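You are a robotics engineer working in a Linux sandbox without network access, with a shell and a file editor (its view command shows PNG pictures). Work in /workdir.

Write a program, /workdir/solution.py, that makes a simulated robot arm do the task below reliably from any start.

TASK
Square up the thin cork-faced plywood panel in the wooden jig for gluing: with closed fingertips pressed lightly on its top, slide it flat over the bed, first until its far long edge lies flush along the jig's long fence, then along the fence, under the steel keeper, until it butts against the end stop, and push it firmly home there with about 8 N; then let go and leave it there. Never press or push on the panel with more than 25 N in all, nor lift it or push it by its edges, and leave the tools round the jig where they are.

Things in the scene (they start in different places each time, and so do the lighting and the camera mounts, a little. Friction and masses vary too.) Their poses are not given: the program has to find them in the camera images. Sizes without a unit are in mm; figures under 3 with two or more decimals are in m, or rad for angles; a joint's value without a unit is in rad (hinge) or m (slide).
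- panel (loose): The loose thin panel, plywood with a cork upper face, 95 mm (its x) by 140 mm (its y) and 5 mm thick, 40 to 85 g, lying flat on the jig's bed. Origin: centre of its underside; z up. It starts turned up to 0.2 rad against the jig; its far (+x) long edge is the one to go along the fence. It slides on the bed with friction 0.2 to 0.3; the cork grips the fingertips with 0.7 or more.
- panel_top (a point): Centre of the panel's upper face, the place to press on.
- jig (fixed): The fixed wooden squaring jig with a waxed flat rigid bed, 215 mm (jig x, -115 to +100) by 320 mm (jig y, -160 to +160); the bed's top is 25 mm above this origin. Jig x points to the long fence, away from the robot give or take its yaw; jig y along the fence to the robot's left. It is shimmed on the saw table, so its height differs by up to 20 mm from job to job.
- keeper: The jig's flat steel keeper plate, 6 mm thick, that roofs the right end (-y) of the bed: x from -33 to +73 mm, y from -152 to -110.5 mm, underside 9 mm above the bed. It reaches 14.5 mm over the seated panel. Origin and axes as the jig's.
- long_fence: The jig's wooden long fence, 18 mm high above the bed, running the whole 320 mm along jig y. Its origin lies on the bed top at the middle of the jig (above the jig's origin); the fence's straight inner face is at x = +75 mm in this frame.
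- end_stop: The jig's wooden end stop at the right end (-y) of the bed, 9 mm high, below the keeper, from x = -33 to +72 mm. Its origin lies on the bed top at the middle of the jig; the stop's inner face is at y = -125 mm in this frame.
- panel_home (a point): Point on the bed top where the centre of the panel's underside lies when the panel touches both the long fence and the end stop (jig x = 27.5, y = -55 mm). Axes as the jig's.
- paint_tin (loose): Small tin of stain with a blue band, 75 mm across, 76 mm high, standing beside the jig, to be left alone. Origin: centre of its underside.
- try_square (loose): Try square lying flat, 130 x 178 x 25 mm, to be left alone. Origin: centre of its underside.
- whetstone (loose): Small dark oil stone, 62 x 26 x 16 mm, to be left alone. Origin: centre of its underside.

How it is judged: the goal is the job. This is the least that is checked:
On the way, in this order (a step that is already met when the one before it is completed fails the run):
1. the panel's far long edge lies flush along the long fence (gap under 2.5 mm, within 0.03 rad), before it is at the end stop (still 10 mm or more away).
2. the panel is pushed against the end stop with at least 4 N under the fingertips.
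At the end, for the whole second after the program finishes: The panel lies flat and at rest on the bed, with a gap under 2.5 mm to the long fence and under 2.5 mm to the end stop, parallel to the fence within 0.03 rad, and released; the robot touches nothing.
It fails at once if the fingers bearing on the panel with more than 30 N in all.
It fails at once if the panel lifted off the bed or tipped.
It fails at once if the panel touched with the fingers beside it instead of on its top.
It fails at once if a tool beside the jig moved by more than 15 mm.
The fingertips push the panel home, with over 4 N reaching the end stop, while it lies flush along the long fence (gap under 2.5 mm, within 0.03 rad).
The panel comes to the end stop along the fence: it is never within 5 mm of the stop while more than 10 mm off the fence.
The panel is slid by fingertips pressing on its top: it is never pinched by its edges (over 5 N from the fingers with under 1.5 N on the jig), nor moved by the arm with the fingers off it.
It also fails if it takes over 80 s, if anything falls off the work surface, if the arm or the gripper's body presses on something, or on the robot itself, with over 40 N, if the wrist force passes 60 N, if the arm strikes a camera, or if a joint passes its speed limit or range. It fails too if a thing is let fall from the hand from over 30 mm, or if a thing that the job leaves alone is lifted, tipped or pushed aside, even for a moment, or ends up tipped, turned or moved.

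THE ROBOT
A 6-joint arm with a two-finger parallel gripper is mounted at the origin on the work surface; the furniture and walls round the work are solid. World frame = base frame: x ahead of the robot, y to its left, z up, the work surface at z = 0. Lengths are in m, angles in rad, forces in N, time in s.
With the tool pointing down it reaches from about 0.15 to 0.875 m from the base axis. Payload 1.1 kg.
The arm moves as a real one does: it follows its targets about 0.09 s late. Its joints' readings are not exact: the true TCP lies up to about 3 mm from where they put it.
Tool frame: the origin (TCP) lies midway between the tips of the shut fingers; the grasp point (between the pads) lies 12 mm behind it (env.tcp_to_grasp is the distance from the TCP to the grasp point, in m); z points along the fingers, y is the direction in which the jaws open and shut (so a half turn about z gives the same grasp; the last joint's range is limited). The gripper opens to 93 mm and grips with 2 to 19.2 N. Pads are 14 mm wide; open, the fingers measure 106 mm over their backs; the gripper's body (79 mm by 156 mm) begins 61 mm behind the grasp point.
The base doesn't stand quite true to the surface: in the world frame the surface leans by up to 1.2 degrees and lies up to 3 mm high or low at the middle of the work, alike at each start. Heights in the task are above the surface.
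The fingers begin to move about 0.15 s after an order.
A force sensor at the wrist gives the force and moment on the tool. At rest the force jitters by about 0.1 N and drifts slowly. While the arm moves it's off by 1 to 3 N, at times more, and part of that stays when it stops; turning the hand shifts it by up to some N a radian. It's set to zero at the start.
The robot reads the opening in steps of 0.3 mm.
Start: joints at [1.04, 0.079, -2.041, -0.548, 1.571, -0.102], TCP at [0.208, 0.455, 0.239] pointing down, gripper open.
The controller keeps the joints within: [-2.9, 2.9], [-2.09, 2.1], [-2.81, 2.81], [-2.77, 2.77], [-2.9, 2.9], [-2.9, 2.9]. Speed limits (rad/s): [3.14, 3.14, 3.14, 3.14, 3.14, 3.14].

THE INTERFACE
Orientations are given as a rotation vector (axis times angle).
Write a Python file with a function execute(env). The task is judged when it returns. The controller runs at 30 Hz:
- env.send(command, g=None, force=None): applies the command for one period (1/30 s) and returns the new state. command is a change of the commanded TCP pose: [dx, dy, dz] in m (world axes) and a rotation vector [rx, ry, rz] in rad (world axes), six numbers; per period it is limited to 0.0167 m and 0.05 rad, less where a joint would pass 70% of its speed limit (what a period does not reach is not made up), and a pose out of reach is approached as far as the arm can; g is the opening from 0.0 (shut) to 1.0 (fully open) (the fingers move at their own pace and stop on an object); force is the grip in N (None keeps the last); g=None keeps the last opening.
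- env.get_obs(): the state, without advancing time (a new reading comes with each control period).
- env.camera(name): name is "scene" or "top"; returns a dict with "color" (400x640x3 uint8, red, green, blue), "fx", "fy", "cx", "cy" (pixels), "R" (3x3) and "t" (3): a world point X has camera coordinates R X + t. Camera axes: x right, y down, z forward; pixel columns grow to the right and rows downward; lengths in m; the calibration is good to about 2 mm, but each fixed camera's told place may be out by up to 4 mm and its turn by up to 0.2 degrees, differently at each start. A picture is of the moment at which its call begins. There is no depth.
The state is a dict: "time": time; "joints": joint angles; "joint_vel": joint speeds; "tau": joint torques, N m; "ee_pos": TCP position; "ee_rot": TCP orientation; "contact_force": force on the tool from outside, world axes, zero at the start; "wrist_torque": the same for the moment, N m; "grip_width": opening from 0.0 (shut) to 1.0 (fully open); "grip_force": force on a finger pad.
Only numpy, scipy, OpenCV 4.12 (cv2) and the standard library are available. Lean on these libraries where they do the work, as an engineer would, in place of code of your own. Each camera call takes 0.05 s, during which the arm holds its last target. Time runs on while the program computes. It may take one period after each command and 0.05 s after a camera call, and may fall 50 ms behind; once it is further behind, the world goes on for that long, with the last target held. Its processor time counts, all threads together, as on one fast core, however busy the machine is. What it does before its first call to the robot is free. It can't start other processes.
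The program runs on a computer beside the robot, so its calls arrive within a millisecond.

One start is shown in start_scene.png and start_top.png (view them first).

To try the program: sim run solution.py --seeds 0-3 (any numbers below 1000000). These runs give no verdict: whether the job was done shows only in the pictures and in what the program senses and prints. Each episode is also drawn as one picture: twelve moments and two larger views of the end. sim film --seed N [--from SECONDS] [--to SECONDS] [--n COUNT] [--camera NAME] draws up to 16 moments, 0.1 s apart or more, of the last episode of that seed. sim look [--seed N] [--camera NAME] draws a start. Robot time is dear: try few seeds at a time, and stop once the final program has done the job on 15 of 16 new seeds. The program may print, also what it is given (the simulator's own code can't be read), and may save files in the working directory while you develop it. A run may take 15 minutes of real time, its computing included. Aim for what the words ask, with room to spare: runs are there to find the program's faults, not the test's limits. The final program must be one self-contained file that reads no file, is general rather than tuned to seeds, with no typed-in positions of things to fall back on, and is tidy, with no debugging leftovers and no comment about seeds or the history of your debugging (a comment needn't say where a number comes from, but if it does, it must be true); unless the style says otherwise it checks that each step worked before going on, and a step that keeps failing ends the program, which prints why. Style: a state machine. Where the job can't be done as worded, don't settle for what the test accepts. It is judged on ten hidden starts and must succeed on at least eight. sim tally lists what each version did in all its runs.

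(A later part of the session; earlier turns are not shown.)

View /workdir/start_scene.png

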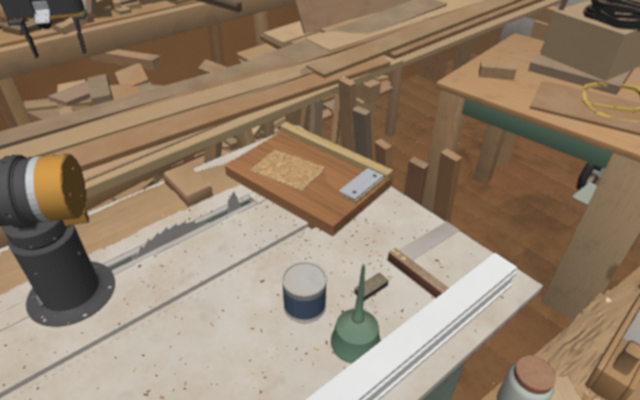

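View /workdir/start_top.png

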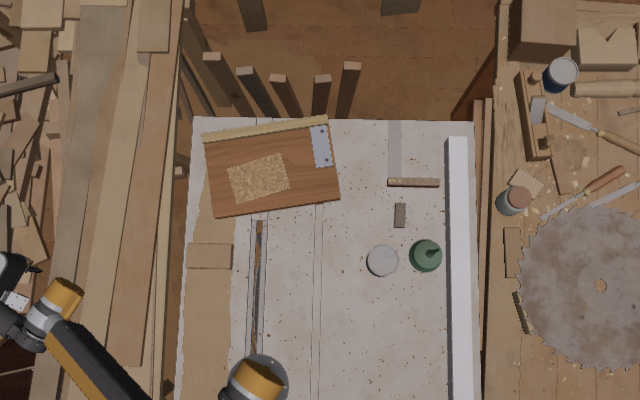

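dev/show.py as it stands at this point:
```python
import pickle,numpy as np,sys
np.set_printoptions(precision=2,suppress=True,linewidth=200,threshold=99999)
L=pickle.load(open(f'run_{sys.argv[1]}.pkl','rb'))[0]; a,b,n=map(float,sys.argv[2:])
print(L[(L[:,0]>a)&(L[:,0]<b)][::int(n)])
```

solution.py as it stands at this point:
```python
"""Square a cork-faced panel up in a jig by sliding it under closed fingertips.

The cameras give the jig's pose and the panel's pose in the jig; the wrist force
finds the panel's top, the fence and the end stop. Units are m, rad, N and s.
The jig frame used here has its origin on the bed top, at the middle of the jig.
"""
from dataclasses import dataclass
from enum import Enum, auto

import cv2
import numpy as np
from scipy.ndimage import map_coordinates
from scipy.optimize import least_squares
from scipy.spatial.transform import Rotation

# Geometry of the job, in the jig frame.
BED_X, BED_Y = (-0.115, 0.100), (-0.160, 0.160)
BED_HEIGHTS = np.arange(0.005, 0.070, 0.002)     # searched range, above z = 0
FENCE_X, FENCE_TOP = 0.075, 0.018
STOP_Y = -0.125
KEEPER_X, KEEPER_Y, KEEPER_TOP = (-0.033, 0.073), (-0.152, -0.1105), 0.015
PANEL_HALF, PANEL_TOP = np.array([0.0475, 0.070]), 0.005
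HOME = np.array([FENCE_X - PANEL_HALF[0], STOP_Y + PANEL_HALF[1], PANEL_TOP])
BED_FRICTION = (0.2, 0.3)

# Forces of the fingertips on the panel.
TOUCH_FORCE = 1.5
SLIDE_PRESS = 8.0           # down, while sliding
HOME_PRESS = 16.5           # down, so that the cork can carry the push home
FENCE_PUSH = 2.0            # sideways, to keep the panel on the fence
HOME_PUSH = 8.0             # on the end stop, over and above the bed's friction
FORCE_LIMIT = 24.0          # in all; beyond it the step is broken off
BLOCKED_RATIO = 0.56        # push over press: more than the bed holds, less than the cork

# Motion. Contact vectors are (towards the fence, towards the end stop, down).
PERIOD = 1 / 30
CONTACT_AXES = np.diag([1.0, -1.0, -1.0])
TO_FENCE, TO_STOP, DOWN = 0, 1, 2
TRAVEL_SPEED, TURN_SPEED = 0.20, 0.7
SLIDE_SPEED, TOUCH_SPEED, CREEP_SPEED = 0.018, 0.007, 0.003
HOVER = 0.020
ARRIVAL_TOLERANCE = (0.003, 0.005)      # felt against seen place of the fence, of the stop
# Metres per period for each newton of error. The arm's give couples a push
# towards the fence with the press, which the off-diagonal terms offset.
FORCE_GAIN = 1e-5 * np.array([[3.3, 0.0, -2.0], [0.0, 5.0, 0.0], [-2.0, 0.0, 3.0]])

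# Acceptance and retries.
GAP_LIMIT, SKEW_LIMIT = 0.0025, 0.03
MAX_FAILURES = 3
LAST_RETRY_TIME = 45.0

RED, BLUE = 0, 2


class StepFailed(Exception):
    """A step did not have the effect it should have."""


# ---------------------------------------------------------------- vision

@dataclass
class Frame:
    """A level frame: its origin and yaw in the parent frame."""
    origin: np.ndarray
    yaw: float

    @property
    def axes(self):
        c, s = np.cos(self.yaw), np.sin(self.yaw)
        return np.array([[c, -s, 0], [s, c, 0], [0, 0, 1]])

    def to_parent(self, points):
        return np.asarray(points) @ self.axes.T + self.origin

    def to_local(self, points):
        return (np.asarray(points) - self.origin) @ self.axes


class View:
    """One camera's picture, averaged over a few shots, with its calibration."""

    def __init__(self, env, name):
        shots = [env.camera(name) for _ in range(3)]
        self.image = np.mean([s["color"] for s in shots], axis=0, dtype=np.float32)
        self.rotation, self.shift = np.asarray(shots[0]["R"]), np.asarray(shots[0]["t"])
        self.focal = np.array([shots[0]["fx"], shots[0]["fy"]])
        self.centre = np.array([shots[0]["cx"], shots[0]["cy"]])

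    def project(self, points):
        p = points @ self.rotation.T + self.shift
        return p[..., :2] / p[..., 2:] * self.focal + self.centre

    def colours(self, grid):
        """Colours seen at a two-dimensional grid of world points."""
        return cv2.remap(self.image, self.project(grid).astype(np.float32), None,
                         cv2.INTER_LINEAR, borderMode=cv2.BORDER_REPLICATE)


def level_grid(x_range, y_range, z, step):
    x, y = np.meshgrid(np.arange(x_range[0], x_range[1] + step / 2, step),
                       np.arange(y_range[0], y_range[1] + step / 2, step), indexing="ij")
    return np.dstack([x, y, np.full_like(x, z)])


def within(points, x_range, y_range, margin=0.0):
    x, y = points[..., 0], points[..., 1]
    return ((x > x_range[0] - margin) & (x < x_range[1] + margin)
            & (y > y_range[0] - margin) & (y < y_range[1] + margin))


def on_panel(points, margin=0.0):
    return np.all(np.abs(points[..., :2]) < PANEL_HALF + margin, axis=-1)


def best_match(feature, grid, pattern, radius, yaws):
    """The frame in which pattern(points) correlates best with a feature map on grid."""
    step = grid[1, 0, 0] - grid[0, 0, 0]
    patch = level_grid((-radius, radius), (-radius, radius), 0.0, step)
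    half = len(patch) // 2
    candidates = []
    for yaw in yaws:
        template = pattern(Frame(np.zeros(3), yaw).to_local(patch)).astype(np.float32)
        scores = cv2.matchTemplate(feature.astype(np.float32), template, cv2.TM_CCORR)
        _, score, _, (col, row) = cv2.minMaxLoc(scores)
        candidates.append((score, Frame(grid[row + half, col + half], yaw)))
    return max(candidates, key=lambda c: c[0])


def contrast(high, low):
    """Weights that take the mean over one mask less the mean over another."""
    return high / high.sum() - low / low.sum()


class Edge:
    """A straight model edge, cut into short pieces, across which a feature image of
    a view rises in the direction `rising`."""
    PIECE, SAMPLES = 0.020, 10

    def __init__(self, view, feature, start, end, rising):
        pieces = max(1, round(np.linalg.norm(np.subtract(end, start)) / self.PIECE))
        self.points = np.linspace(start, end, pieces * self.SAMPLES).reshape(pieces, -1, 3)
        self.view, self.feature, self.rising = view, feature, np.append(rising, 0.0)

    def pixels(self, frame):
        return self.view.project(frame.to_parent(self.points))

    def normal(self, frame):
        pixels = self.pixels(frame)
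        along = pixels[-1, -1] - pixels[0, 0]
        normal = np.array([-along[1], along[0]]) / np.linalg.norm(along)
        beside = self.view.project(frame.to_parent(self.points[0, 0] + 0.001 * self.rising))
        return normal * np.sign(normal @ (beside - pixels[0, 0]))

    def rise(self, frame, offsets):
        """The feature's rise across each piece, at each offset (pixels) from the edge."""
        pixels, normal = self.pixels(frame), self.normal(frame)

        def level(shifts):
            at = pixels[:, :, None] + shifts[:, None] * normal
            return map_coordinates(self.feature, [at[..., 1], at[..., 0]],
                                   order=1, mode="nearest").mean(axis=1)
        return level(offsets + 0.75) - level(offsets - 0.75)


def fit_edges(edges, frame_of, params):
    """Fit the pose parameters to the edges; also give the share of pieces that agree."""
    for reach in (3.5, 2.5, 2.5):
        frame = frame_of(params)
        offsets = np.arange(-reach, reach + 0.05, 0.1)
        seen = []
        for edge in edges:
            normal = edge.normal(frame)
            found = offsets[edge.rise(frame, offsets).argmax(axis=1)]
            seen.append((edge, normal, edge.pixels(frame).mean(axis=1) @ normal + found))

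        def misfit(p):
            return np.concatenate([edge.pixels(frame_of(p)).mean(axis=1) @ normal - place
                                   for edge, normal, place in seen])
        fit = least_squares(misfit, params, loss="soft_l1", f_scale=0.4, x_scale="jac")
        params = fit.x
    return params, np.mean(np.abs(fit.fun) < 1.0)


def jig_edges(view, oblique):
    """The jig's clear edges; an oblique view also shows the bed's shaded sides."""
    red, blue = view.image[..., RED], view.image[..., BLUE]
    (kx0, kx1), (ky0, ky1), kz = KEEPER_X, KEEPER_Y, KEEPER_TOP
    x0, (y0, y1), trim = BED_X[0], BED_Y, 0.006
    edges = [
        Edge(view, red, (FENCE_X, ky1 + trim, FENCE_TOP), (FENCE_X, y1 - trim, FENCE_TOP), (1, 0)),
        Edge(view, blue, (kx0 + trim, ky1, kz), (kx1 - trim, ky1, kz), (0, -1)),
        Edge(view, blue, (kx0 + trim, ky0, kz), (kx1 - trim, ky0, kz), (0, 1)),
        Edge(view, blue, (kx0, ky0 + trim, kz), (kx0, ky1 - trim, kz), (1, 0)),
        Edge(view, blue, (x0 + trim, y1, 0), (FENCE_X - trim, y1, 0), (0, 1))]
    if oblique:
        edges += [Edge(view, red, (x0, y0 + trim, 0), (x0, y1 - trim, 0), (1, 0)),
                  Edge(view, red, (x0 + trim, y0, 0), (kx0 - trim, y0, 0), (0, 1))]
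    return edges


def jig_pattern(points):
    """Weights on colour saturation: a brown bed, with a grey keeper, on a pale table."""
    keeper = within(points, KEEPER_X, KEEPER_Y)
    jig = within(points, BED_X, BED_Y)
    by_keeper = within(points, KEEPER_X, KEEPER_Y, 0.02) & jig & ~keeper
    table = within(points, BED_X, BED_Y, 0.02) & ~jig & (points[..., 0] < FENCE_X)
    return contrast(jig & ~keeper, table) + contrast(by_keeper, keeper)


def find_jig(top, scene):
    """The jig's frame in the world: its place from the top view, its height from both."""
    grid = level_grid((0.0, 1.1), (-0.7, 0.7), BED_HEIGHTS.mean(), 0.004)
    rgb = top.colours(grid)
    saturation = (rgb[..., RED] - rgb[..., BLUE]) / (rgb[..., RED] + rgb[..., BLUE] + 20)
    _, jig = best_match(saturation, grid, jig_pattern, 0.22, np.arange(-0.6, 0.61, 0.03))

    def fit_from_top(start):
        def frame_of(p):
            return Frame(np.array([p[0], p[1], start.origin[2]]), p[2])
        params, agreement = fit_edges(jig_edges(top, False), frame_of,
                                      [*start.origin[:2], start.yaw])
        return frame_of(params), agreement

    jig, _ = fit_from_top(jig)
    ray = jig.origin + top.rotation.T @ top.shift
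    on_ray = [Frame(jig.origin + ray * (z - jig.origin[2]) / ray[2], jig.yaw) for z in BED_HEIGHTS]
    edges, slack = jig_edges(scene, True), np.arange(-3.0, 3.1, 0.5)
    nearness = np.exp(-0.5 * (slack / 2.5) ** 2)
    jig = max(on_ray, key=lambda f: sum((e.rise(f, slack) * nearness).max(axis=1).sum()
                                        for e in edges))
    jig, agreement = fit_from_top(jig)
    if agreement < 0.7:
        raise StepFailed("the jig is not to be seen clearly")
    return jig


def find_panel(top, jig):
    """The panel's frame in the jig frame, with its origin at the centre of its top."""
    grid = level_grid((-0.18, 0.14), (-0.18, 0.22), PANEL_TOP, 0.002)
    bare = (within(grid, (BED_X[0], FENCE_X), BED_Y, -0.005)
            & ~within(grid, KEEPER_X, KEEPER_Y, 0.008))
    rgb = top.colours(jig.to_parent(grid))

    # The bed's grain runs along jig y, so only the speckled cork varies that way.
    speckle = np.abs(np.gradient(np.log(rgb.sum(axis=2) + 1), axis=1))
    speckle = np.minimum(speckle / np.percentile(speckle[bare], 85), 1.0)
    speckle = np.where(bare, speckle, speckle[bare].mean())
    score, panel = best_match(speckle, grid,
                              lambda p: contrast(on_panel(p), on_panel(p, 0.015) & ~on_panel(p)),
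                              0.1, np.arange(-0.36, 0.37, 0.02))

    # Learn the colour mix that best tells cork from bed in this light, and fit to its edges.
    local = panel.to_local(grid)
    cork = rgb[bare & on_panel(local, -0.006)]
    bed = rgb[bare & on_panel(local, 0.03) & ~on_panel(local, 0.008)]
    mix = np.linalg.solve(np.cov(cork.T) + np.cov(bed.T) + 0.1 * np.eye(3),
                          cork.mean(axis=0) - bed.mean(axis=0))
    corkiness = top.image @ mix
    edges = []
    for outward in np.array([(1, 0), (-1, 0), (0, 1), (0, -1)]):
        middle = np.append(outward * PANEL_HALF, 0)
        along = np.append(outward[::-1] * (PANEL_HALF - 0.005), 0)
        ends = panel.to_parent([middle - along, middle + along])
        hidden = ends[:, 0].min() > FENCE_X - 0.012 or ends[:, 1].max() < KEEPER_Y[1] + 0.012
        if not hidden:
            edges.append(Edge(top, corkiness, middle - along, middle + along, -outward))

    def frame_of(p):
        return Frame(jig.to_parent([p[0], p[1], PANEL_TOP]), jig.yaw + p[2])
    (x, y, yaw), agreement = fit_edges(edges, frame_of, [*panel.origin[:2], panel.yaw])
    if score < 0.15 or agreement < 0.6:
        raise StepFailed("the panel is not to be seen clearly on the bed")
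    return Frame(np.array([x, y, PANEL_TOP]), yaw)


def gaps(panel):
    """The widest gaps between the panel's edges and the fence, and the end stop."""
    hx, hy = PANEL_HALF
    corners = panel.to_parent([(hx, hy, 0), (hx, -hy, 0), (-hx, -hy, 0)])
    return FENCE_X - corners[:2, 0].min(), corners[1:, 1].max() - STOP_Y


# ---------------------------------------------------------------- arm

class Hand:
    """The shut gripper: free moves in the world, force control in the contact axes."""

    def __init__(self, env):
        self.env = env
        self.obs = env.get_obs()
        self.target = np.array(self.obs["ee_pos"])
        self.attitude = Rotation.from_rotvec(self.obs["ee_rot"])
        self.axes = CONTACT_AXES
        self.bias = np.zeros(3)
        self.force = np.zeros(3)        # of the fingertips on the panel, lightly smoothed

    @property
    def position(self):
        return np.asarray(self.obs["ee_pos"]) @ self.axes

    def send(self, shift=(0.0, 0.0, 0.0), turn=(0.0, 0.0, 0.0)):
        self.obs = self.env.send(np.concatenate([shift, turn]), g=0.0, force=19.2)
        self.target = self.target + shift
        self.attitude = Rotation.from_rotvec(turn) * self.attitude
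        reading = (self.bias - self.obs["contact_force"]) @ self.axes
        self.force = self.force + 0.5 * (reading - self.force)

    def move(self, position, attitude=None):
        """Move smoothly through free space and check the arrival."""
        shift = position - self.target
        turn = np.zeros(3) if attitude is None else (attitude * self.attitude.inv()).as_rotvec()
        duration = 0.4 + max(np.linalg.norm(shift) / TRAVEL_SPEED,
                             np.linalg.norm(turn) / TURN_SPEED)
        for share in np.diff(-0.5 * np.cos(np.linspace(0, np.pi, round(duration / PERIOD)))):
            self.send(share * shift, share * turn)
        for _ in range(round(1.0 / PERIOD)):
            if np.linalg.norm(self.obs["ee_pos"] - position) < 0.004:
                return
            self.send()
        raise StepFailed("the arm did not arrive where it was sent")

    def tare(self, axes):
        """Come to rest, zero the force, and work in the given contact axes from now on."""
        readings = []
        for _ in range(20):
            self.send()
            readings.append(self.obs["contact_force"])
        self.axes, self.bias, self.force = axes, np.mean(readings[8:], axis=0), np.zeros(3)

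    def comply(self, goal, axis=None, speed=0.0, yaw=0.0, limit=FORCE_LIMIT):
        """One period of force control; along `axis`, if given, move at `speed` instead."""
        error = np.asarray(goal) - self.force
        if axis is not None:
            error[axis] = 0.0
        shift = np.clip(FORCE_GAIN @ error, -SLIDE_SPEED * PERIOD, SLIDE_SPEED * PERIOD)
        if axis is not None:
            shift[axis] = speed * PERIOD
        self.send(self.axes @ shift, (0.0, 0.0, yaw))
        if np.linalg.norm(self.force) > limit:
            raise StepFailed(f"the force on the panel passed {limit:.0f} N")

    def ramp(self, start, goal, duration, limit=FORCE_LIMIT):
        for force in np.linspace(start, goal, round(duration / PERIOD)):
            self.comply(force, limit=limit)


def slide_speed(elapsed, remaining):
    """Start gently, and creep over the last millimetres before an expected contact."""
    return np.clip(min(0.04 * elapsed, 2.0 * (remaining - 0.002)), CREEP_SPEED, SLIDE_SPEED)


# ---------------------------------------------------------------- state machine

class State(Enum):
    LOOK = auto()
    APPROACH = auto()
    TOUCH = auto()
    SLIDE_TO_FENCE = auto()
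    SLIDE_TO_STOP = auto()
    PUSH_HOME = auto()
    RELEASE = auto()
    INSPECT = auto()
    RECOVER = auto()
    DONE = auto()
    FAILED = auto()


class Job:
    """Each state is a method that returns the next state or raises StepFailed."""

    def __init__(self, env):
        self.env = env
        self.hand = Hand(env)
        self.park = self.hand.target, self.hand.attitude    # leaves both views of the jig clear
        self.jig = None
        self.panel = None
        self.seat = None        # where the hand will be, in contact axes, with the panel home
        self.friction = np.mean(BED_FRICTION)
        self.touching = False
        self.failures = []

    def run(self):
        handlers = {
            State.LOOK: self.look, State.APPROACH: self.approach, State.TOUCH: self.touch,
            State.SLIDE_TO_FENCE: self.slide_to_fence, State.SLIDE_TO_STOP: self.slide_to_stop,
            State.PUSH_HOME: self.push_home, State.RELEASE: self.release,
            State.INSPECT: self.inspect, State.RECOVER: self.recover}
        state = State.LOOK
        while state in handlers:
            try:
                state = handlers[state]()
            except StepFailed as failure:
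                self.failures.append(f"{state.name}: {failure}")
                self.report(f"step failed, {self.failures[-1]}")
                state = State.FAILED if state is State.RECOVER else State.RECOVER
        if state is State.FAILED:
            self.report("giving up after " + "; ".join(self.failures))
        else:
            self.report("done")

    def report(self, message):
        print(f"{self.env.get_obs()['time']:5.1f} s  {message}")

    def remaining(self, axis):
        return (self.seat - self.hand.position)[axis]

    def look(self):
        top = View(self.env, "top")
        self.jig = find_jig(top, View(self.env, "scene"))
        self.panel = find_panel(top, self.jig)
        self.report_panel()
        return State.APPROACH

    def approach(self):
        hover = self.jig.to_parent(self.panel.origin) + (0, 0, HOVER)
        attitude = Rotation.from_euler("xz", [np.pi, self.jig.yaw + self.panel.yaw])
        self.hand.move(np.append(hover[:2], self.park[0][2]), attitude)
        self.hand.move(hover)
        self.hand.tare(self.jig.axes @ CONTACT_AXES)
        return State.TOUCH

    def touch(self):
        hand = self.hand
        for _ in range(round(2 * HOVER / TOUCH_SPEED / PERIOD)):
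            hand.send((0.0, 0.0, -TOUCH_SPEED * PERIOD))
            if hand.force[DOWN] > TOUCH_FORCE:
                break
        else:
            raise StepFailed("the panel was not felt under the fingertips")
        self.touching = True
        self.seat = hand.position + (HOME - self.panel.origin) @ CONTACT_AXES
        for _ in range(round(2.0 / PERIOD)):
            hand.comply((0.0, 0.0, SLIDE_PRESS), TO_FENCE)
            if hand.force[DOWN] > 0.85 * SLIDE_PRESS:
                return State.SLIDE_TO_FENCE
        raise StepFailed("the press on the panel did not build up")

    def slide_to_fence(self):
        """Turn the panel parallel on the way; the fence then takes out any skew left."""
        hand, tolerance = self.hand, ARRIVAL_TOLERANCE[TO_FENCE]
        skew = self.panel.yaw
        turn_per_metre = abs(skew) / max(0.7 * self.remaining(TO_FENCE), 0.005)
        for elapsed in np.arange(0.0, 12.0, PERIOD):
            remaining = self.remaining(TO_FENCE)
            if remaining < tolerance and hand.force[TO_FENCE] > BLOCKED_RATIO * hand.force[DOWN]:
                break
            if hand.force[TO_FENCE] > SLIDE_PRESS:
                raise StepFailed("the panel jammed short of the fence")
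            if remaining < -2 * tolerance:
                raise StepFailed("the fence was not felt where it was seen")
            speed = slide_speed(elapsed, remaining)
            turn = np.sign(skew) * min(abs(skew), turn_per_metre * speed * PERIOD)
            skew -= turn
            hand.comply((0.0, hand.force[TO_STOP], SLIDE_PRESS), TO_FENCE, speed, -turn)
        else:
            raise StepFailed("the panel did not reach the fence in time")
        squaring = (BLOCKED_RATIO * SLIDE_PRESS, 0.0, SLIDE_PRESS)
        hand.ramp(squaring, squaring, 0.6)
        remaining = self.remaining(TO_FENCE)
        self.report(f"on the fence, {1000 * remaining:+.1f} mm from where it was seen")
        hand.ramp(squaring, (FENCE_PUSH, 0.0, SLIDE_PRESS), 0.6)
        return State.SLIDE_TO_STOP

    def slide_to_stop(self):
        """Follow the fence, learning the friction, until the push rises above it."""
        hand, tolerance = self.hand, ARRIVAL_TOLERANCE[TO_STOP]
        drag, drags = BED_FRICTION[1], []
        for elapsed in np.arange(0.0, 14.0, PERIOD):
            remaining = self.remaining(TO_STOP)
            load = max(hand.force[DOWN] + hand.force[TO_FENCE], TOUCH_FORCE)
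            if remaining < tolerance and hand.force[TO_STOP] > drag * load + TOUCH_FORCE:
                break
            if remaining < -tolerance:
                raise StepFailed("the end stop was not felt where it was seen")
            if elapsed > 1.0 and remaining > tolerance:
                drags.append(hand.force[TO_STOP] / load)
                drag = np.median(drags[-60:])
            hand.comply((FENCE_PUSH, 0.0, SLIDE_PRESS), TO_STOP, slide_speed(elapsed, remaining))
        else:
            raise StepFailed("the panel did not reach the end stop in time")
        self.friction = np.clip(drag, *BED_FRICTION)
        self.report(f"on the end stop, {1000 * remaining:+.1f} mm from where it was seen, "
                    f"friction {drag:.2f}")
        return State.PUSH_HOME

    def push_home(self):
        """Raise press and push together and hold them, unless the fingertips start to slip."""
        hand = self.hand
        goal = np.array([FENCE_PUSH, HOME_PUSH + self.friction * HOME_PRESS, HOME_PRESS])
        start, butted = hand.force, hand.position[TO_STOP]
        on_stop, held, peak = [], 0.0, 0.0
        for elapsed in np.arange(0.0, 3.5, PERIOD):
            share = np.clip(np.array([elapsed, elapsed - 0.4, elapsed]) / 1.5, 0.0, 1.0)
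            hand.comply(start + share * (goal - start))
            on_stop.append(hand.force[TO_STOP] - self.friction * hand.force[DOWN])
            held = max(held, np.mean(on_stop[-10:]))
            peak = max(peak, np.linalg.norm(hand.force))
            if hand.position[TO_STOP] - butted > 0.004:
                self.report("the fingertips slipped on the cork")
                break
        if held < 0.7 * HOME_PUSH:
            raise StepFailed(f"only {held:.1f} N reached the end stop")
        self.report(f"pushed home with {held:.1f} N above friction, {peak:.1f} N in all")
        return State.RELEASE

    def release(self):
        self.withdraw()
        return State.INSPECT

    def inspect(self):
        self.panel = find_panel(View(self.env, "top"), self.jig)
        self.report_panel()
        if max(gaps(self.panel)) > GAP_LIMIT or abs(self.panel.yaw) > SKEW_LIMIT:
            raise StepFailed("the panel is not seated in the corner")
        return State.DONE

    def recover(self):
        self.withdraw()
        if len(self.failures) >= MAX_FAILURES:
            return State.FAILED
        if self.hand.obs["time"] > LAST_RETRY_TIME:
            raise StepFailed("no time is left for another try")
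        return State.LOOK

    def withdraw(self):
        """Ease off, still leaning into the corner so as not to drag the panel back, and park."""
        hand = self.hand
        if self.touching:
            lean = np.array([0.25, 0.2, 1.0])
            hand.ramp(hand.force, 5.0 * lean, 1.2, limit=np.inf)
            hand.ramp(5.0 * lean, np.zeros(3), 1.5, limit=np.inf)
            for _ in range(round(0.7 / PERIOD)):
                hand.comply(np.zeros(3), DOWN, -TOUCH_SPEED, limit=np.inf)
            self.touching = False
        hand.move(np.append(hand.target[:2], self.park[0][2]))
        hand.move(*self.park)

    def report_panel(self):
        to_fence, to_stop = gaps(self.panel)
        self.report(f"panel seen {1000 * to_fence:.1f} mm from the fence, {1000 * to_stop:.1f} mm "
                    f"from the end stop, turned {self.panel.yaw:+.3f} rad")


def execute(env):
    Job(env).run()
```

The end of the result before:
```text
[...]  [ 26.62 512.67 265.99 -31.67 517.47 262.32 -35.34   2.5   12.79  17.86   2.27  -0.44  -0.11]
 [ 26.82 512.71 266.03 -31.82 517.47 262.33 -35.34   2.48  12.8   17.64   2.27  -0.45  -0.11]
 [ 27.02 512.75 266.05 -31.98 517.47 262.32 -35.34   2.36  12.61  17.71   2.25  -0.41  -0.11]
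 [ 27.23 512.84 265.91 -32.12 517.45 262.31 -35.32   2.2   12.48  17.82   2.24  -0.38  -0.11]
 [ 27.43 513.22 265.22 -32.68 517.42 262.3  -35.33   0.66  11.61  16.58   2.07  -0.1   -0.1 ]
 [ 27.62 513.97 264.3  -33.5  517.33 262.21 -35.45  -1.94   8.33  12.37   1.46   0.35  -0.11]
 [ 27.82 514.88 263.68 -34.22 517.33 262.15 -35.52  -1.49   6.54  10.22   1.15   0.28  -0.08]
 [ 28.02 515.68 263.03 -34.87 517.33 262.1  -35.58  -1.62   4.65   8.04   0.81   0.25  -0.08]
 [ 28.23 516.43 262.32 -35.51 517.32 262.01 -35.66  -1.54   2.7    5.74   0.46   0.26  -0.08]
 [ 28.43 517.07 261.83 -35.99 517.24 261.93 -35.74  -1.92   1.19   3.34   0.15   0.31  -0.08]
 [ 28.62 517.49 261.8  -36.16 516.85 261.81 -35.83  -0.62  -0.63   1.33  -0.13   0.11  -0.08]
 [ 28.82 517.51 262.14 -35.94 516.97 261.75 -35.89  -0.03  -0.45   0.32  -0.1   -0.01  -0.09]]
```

```bash
cd /workdir/dev; python3 - <<'E'
s=open('../solution.py').read()
def rep(a,b):
    global s
    assert s.count(a)==1,a
    s=s.replace(a,b)
a=s.index("    # The bed's grain runs"); b=s.index("def gaps(")
s=s[:a]+'''    def cover(evidence):
        """The pose that covers most positive evidence; hidden places count for nothing."""
        return best_match(evidence * bare, grid, lambda p: on_panel(p) / on_panel(p).sum(),
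                          0.1, np.arange(-0.36, 0.37, 0.02))

    # The bed's grain runs along jig y, so only the speckled cork varies that way.
    speckle = np.abs(np.gradient(np.log(rgb.sum(axis=2) + 1), axis=1))
    _, panel = cover(np.minimum(speckle / np.percentile(speckle[bare], 85), 1.0) - 0.45)

    # Learn the colour mix that best tells cork (+1) from bed (-1) in this light.
    local = panel.to_local(grid)
    cork = rgb[bare & on_panel(local, -0.008)]
    bed = rgb[bare & on_panel(local, 0.035) & ~on_panel(local, 0.010)]
    if min(len(cork), len(bed)) < 200:
        raise StepFailed("no panel is to be seen on the bed")
    difference = cork.mean(axis=0) - bed.mean(axis=0)
    mix = np.linalg.solve(np.cov(cork.T) + np.cov(bed.T) + 0.1 * np.eye(3), difference)

    def corkiness(colours):
        return np.clip(2 * (colours - bed.mean(axis=0)) @ mix / (difference @ mix) - 1, -1, 1)

    def frame_of(p):
        return Frame(jig.to_parent([p[0], p[1], PANEL_TOP]), jig.yaw + p[2])

    score, panel = cover(corkiness(rgb))
    (x, y, yaw), agreement = fit_edges(panel_edges(top, corkiness(top.image), jig, panel),
                                       frame_of, [*panel.origin[:2], panel.yaw])
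    if score < 0.3 or agreement < 0.6:
        raise StepFailed("the panel is not to be seen clearly on the bed")
    return Frame(np.array([x, y, PANEL_TOP]), yaw)


'''+s[b:]
rep('def find_panel(','''def panel_edges(view, feature, jig, panel):
    """Those edges of the panel's outline that have bare bed beside them."""
    eye = panel.to_local(jig.to_local(view.eye))
    edges = []
    for outward in np.array([(1, 0), (-1, 0), (0, 1), (0, -1)]):
        side_shows = outward @ (eye[:2] - outward * PANEL_HALF) > 0
        middle = np.append(outward * PANEL_HALF, -PANEL_TOP if side_shows else 0.0)
        along = np.append(outward[::-1] * (PANEL_HALF - 0.008), 0.0)
        x, y, _ = panel.to_parent(middle)
        if x < FENCE_X - 0.012 and y > KEEPER_Y[1] + 0.012:
            edges.append(Edge(view, feature, middle - along, middle + along, -outward))
    return edges


def find_panel(''')
rep('''        self.focal =''','''        self.eye = -self.rotation.T @ self.shift
        self.focal =''')
rep("jig.origin + top.rotation.T @ top.shift","jig.origin - top.eye")
rep("[[3.3, 0.0, -2.0], [0.0, 5.0, 0.0], [-2.0, 0.0, 3.0]]","[[5.2, 0.0, -3.0], [0.0, 5.0, 0.0], [-3.0, 0.0, 2.8]]")
rep("HOME_PRESS = 16.5","HOME_PRESS = 16.0")
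rep("HOVER = 0.020","HOVER = 0.022")
rep("0.20, 0.7","0.30, 0.9")
rep('''        squaring = (BLOCKED_RATIO * SLIDE_PRESS, 0.0, SLIDE_PRESS)
        hand.ramp(squaring, squaring, 0.6)
        remaining = self.remaining(TO_FENCE)
''','')
rep("hand.ramp(squaring, (FENCE_PUSH, 0.0, SLIDE_PRESS), 0.6)","hand.ramp(hand.force, (FENCE_PUSH, 0.0, SLIDE_PRESS), 0.4)")
rep('''            lean = np.array([0.25, 0.2, 1.0])
            hand.ramp(hand.force, 5.0 * lean, 1.2, limit=np.inf)
            hand.ramp(5.0 * lean, np.zeros(3), 1.5, limit=np.inf)
            for _ in range(round(0.7 / PERIOD)):
                hand.comply(np.zeros(3), DOWN, -TOUCH_SPEED, limit=np.inf)
''','''            light, off = (FENCE_PUSH, 1.5, 6.0), (0.5 * FENCE_PUSH, 0.5, 0.0)
            hand.ramp(hand.force, light, 1.5, limit=np.inf)
            hand.ramp(light, off, 1.5, limit=np.inf)
            for _ in range(round(1.0 / PERIOD)):
                hand.comply(off, DOWN, -CREEP_SPEED, limit=np.inf)
''')
open('../solution.py','w').write(s)
E
cat > tv2.py <<'E'
import pickle,sys,glob
sys.path.insert(0,'..'); sys.dont_write_bytecode=True
from solution import *
class E:
    def __init__(s,C): s.C=list(C)
    def camera(s,n): return s.C.pop(0)
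for f in sorted(glob.glob('s?.pkl')+glob.glob('run_*.pkl')):
    d=pickle.load(open(f,'rb')); e=E(d['top']+d['scene'] if f[0]=='s' else d[1])
    top,sc=View(e,0),View(e,0); j=find_jig(top,sc)
    ps=[find_panel(v,j) for v in [top]+([View(e,0)] if e.C else [])]
    print(f,[(np.round(np.array(gaps(p))*1e3,1),round(float(p.yaw),3)) for p in ps])
E
python3 tv2.py && cat ../solution.py wrap.txt > logged.py && sim run logged.py --seeds 1-2 && python3 show.py 53564 10 29 6
```

```text
run_40878.pkl [(array([ 67.5, 111.7]), -0.182), (array([0.5, 0.8]), 0.001)]
run_63506.pkl [(array([ 50. , 115.5]), 0.069), (array([0.7, 1.3]), -0.007)]
s0.pkl [(array([ 37.6, 110.4]), 0.019)]
s1.pkl [(array([ 54.2, 119.4]), 0.021)]
s2.pkl [(array([49.4, 98.1]), -0.093)]
s3.pkl [(array([ 60. , 109.5]), 0.096)]
s4.pkl [(array([ 65.5, 125.5]), 0.149)]
s5.pkl [(array([ 67.5, 111.7]), -0.182)]
s6.pkl [(array([ 50. , 115.5]), 0.069)]
s7.pkl [(array([46. , 92.1]), 0.124)]
seed 1: ran (34.44 s, 0.33 s of it while the program computed)
  peaks (forces smoothed over 0.04 s; joint_speed as a share of its limit): {'wrist_N': 19.92, 'joint_speed': 0.3}
  printed:
      0.5 s  panel seen 54.2 mm from the fence, 119.4 mm from the end stop, turned +0.021 rad
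     13.0 s  on the fence, -0.1 mm from where it was seen
     21.7 s  on the end stop, +0.6 mm from where it was seen, friction 0.22
     25.2 s  pushed home with 8.0 N above friction, 19.9 N in all
     33.1 s  panel seen -0.1 mm from the fence, 0.5 mm from the end stop, turned -0.002 rad
     33.1 s  done
    75317 Frame(origin=array([ 0.56421962, -0.08160953,  0.043     ]), yaw=np.float64(-0.10543316405232361)) touch z err -0.0009727888716105039
seed 2: ran (31.21 s, 0.33 s of it while the program computed)
  peaks (forces smoothed over 0.04 s; joint_speed as a share of its limit): {'wrist_N': 21.21, 'joint_speed': 0.29}
  printed:
      0.5 s  panel seen 49.4 mm from the fence, 98.1 mm from the end stop, turned -0.093 rad
     11.7 s  on the fence, +0.7 mm from where it was seen
     18.6 s  on the end stop, +1.5 mm from where it was seen, friction 0.28
     22.1 s  pushed home with 7.9 N above friction, 20.8 N in all
     29.9 s  panel seen 0.8 mm from the fence, 1.2 mm from the end stop, turned -0.000 rad
     29.9 s  done
    53564 Frame(origin=array([ 0.53297911, -0.01797238,  0.023     ]), yaw=np.float64(0.057004689658542544)) touch z err 0.001957154480554055
seed 1 drawn, picture: /workdir/dev/pics/film_13_1.png
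seed 2 drawn, picture: /workdir/dev/pics/film_13_2.png
2 run
[[  10.03  551.28    9.75  -26.73  552.73   10.33  -29.5     2.      0.23    8.04    0.     -0.36    0.03]
 [  10.23  552.75    9.75  -26.7   554.43   10.33  -29.49    2.03   -0.18    7.74    0.01   -0.35    0.03]
 [  10.43  553.62    9.75  -26.65  555.45   10.34  -29.48    1.87   -0.04    7.96    0.01   -0.37    0.01]
 [  10.63  554.22    9.75  -26.62  556.11   10.34  -29.47    2.07   -0.07    7.54    0.02   -0.38    0.01]
 [  10.83  554.82    9.75  -26.58  556.73   10.34  -29.46    1.99   -0.16    8.02    0.01   -0.37    0.02]
 [  11.03  555.42    9.75  -26.58  557.33   10.35  -29.46    1.8    -0.27    7.92    0.01   -0.37    0.02]
 [  11.23  556.02    9.75  -26.58  557.93   10.35  -29.46    1.98   -0.05    7.96    0.     -0.36    0.02]
 [  11.43  556.62    9.75  -26.67  558.15   10.35  -29.4     4.48    0.03   10.39   -0.02   -0.84    0.01]
 [  11.63  557.22    9.75  -27.05  558.19   10.35  -29.36    6.36   -0.27   11.27   -0.02   -1.16    0.01]
 [  11.83  557.47    9.76  -27.3   558.24   10.34  -29.35    7.1    -0.47   12.17   -0.04   -1.32    0.02]
 [  12.03  557.      9.81  -27.18  558.23   10.34  -29.35    7.04   -0.47   12.16   -0.04   -1.32    0.02]
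 [  12.23  556.17   10.17  -26.95  558.21   10.33  -29.37    5.65   -0.66   11.35   -0.07   -1.09    0.02]
 [  12.43  555.62   11.64  -26.84  558.16   10.37  -29.39    4.22    0.85   10.84    0.2    -0.78    0.01]
 [  12.63  555.45   14.68  -26.92  558.14   11.26  -29.37    3.86    3.5    11.38    0.72   -0.71    0.01]
 [  12.83  555.52   18.28  -27.17  558.11   14.83  -29.4     2.45    3.74   10.87    0.62   -0.46    0.02]
 [  13.03  555.9    21.88  -27.56  558.08   18.57  -29.44    1.51    3.1     9.63    0.55   -0.31    0.02]
 [  13.23  556.33   25.48  -27.92  558.1    22.14  -29.46    2.16    3.23    9.39    0.56   -0.41    0.03]
 [  13.43  556.53   29.08  -28.12  558.11   25.77  -29.5     2.13    2.85    8.29    0.51   -0.38    0.02]
 [  13.63  556.6    32.68  -28.18  558.09   29.63  -29.57    0.94    2.05    6.76    0.39   -0.24    0.01]
 [  13.83  556.62   36.28  -28.09  558.06   33.6   -29.66   -0.08    1.26    4.53    0.25   -0.04    0.01]
 [  14.03  556.67   39.88  -27.89  557.87   37.87  -29.67   -0.27    1.2     4.57    0.25    0.02    0.02]
 [  14.23  556.88   43.48  -27.82  558.08   41.61  -29.64    0.48    2.08    6.17    0.35   -0.12    0.02]
 [  14.43  557.07   47.08  -27.81  558.13   45.04  -29.62    1.44    2.29    7.04    0.43   -0.29    0.02]
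 [  14.63  557.07   50.68  -27.76  558.16   48.57  -29.62    1.83    2.9     7.94    0.46   -0.37    0.  ]
 [  14.83  557.12   54.28  -27.78  558.17   52.15  -29.63    2.19    2.81    7.77    0.48   -0.39    0.02]
 [  15.03  557.07   57.88  -27.73  558.18   55.75  -29.64    2.15    2.58    8.06    0.49   -0.39    0.03]
 [  15.23  557.01   61.48  -27.7   558.18   59.39  -29.65    1.94    2.81    8.03    0.48   -0.37    0.02]
 [  15.43  557.01   65.08  -27.71  558.19   63.    -29.66    1.74    2.8     8.28    0.48   -0.36    0.01]
 [  15.63  557.09   68.68  -27.77  558.2    66.59  -29.67    2.13    3.01    8.18    0.49   -0.39    0.01]
 [  15.83  557.14   72.28  -27.82  558.21   70.2   -29.69    2.11    3.02    8.18    0.49   -0.4     0.02]
 [  16.03  557.19   75.88  -27.86  558.22   73.79  -29.7     2.14    2.62    8.33    0.49   -0.4     0.03]
 [  16.23  557.16   79.48  -27.85  558.23   77.41  -29.72    1.66    2.46    8.22    0.49   -0.4     0.01]
 [  16.43  557.22   83.08  -27.89  558.24   81.02  -29.73    2.01    2.81    7.88    0.51   -0.41    0.02]
 [  16.63  557.24   86.68  -27.9   558.26   84.6   -29.75    2.47    3.16    8.14    0.5    -0.43    0.02]
 [  16.83  557.16   90.28  -27.86  558.25   88.24  -29.75    1.99    2.67    8.12    0.49   -0.4     0.01]
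 [  17.03  557.15   93.88  -27.86  558.26   91.88  -29.78    1.52    2.46    7.54    0.49   -0.37    0.02]
 [  17.23  557.16   97.05  -27.86  558.28   95.26  -29.78    1.98    3.08    7.92    0.49   -0.4     0.02]
 [  17.43  557.13   99.    -27.84  558.28   97.54  -29.79    2.06    2.76    7.9     0.49   -0.37    0.02]
 [  17.63  557.12  100.14  -27.83  558.29   98.84  -29.8     1.96    2.62    8.09    0.49   -0.39    0.01]
 [  17.83  557.14  100.84  -27.84  558.3    99.61  -29.8     1.95    2.97    8.11    0.5    -0.39    0.03]
 [  18.03  557.16  101.44  -27.85  558.3   100.2   -29.81    2.09    2.69    8.28    0.49   -0.4     0.02]
 [  18.23  557.18  102.04  -27.88  558.3   100.8   -29.81    1.87    2.84    8.25    0.49   -0.41    0.02]
 [  18.43  557.23  102.64  -27.93  558.3   101.16  -29.79    2.23    3.77    8.72    0.64   -0.44    0.01]
 [  18.63  557.26  103.24  -27.99  558.31  101.22  -29.78    2.5     4.88    8.92    0.84   -0.5     0.01]
 [  18.83  557.22  103.29  -27.96  558.31  101.22  -29.77    2.57    5.01    9.21    0.89   -0.5     0.02]
 [  19.03  557.01  103.18  -27.78  558.31  101.23  -29.77    2.63    5.12    9.25    0.88   -0.5     0.01]
 [  19.23  556.58  103.15  -27.42  558.35  101.23  -29.75    3.89    5.35   10.19    0.93   -0.75    0.  ]
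 [  19.43  555.85  103.36  -26.88  558.34  101.25  -29.74    3.08    5.79   10.69    1.01   -0.59    0.01]
 [  19.63  555.24  103.73  -26.39  558.31  101.27  -29.71    2.33    6.5    11.49    1.16   -0.46    0.  ]
 [  19.83  554.75  104.16  -25.96  558.3   101.3   -29.68    2.27    7.52   12.45    1.32   -0.41    0.01]
 [  20.03  554.29  104.61  -25.55  558.3   101.33  -29.65    2.07    8.49   13.68    1.51   -0.39   -0.01]
 [  20.23  553.89  105.08  -25.18  558.3   101.36  -29.63    1.93    9.71   14.48    1.7    -0.39   -0.01]
 [  20.43  553.6   105.56  -24.92  558.3   101.4   -29.61    2.17   10.44   15.46    1.87   -0.38   -0.  ]
 [  20.63  553.44  106.06  -24.79  558.31  101.43  -29.6     2.35   11.53   16.12    2.05   -0.4    -0.01]
 [  20.83  553.36  106.37  -24.74  558.3   101.46  -29.58    2.24   11.94   16.15    2.16   -0.4    -0.02]
 [  21.03  553.33  106.55  -24.74  558.3   101.49  -29.59    2.22   12.34   16.24    2.22   -0.39   -0.03]
 [  21.23  553.32  106.62  -24.76  558.3   101.49  -29.58    2.27   12.54   16.33    2.23   -0.41   -0.01]
 [  21.43  553.3   106.64  -24.76  558.3   101.48  -29.58    2.22   12.52   16.32    2.24   -0.4    -0.02]
 [  21.63  553.28  106.64  -24.78  558.3   101.49  -29.57    2.24   12.48   16.35    2.25   -0.41   -0.02]
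 [  21.83  553.27  106.64  -24.8   558.3   101.49  -29.58    2.14   12.46   16.26    2.25   -0.4    -0.02]
 [  22.03  553.26  106.65  -24.82  558.31  101.47  -29.59    2.19   12.54   16.36    2.25   -0.4    -0.02]
 [  22.23  553.26  106.64  -24.84  558.3   101.48  -29.58    2.2    12.44   16.38    2.26   -0.4    -0.02]
 [  22.43  553.45  106.29  -25.01  558.3   101.49  -29.58    2.24   12.41   16.43    2.25   -0.4    -0.02]
 [  22.63  553.88  105.51  -25.42  558.3   101.49  -29.58    1.79   12.46   16.68    2.23   -0.32   -0.01]
 [  22.83  554.76  104.44  -26.2   558.31  101.42  -29.55    3.     10.22   17.79    1.83   -0.49   -0.  ]
 [  23.03  555.71  103.52  -27.17  558.33  101.36  -29.6     2.98    8.02   15.76    1.44   -0.55    0.  ]
 [  23.23  556.49  102.75  -28.01  558.31  101.31  -29.65    2.53    6.32   13.35    1.12   -0.49    0.01]
 [  23.43  557.21  102.05  -28.74  558.31  101.25  -29.71    2.5     4.69   11.15    0.84   -0.48    0.  ]
 [  23.63  557.82  101.38  -29.36  558.3   101.19  -29.77    2.49    3.12    9.46    0.55   -0.45    0.03]
 [  23.83  558.3   100.89  -29.87  558.31  101.14  -29.81    2.32    2.01    8.      0.36   -0.44    0.02]
 [  24.03  558.66  100.69  -30.27  558.31  101.13  -29.85    2.34    1.62    6.92    0.26   -0.43    0.02]
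 [  24.23  558.95  100.59  -30.61  558.31  101.11  -29.88    2.05    1.18    6.12    0.2    -0.41    0.01]
 [  24.43  559.25  100.54  -30.95  558.3   101.09  -29.9     2.17    0.98    5.19    0.16   -0.38    0.02]
 [  24.63  559.5   100.54  -31.26  558.29  101.02  -30.02    1.47   -0.06    2.02   -0.02   -0.28    0.02]
 [  24.83  559.61  100.78  -31.32  559.18  100.55  -30.95   -0.08    0.15   -0.1    -0.      0.02    0.02]
 [  25.03  559.82  100.96  -31.38  559.87  100.46  -31.78   -0.11   -0.07   -0.15    0.      0.02    0.03]
 [  25.23  560.16  101.13  -31.69  560.33  100.53  -32.22   -0.3    -0.06   -0.18   -0.      0.01    0.02]
 [  25.43  560.54  101.3   -32.29  560.81  100.65  -32.92   -0.01   -0.07   -0.28    0.      0.02    0.02]
 [  25.63  560.86  101.46  -32.89  561.16  100.74  -33.54   -0.13   -0.11   -0.12   -0.      0.01    0.02]
 [  25.83  561.19  101.63  -33.49  561.5   100.83  -34.15   -0.13   -0.12   -0.24   -0.      0.02    0.01]
 [  26.03  561.56  101.82  -34.09  561.89  100.93  -34.75   -0.26   -0.03   -0.16   -0.01    0.01    0.02]
 [  26.23  561.82  101.94  -36.57  562.03  100.98  -35.58   -0.09   -0.3    -0.57   -0.      0.01    0.02]
 [  26.43  561.82  101.94  -66.09  561.41  100.8   -55.76   -0.7     0.25   -0.62   -0.      0.02    0.01]
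 [  26.63  561.82  101.94 -120.72  561.95  100.95 -106.1    -1.09    0.29   -0.21   -0.      0.02    0.02]
 [  26.83  561.82  101.94 -180.87  562.44  101.08 -167.77   -0.06   -0.06   -0.04   -0.      0.01    0.02]
 [  27.03  561.82  101.94 -224.97  562.64  101.13 -218.46    0.19    0.39    0.02    0.      0.01    0.02]
 [  27.23  561.67  101.71 -237.74  562.59  101.13 -239.68   -0.42   -0.29    0.08    0.01    0.03    0.02]
 [  27.43  554.8    90.34 -237.74  557.57   95.03 -238.15    0.72   -0.52   -0.13   -0.02    0.03    0.01]
 [  27.63  538.04   62.63 -237.74  543.12   70.43 -238.29   -0.34   -0.97   -1.28   -0.01    0.02    0.02]
 [  27.83  512.45   20.32 -237.74  519.68   31.37 -238.49    0.77   -1.11   -0.58   -0.      0.02    0.02]
 [  28.03  479.63  -33.95 -237.74  488.58  -20.17 -238.63   -1.19   -1.17   -0.31   -0.01    0.01    0.01]
 [  28.23  441.65  -96.75 -237.74  451.84  -81.15 -238.89   -2.23   -0.85    0.35    0.01    0.      0.02]
 [  28.43  400.89 -164.15 -237.74  411.81 -147.78 -239.25   -1.71   -0.04    0.07    0.01    0.      0.01]
 [  28.63  359.91 -231.91 -237.74  370.62 -215.85 -239.42   -2.39    0.13   -0.83    0.      0.      0.01]
 [  28.83  321.3  -295.76 -237.74  329.95 -280.33 -239.28   -1.71    0.87    0.28    0.01   -0.01    0.01]]
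```

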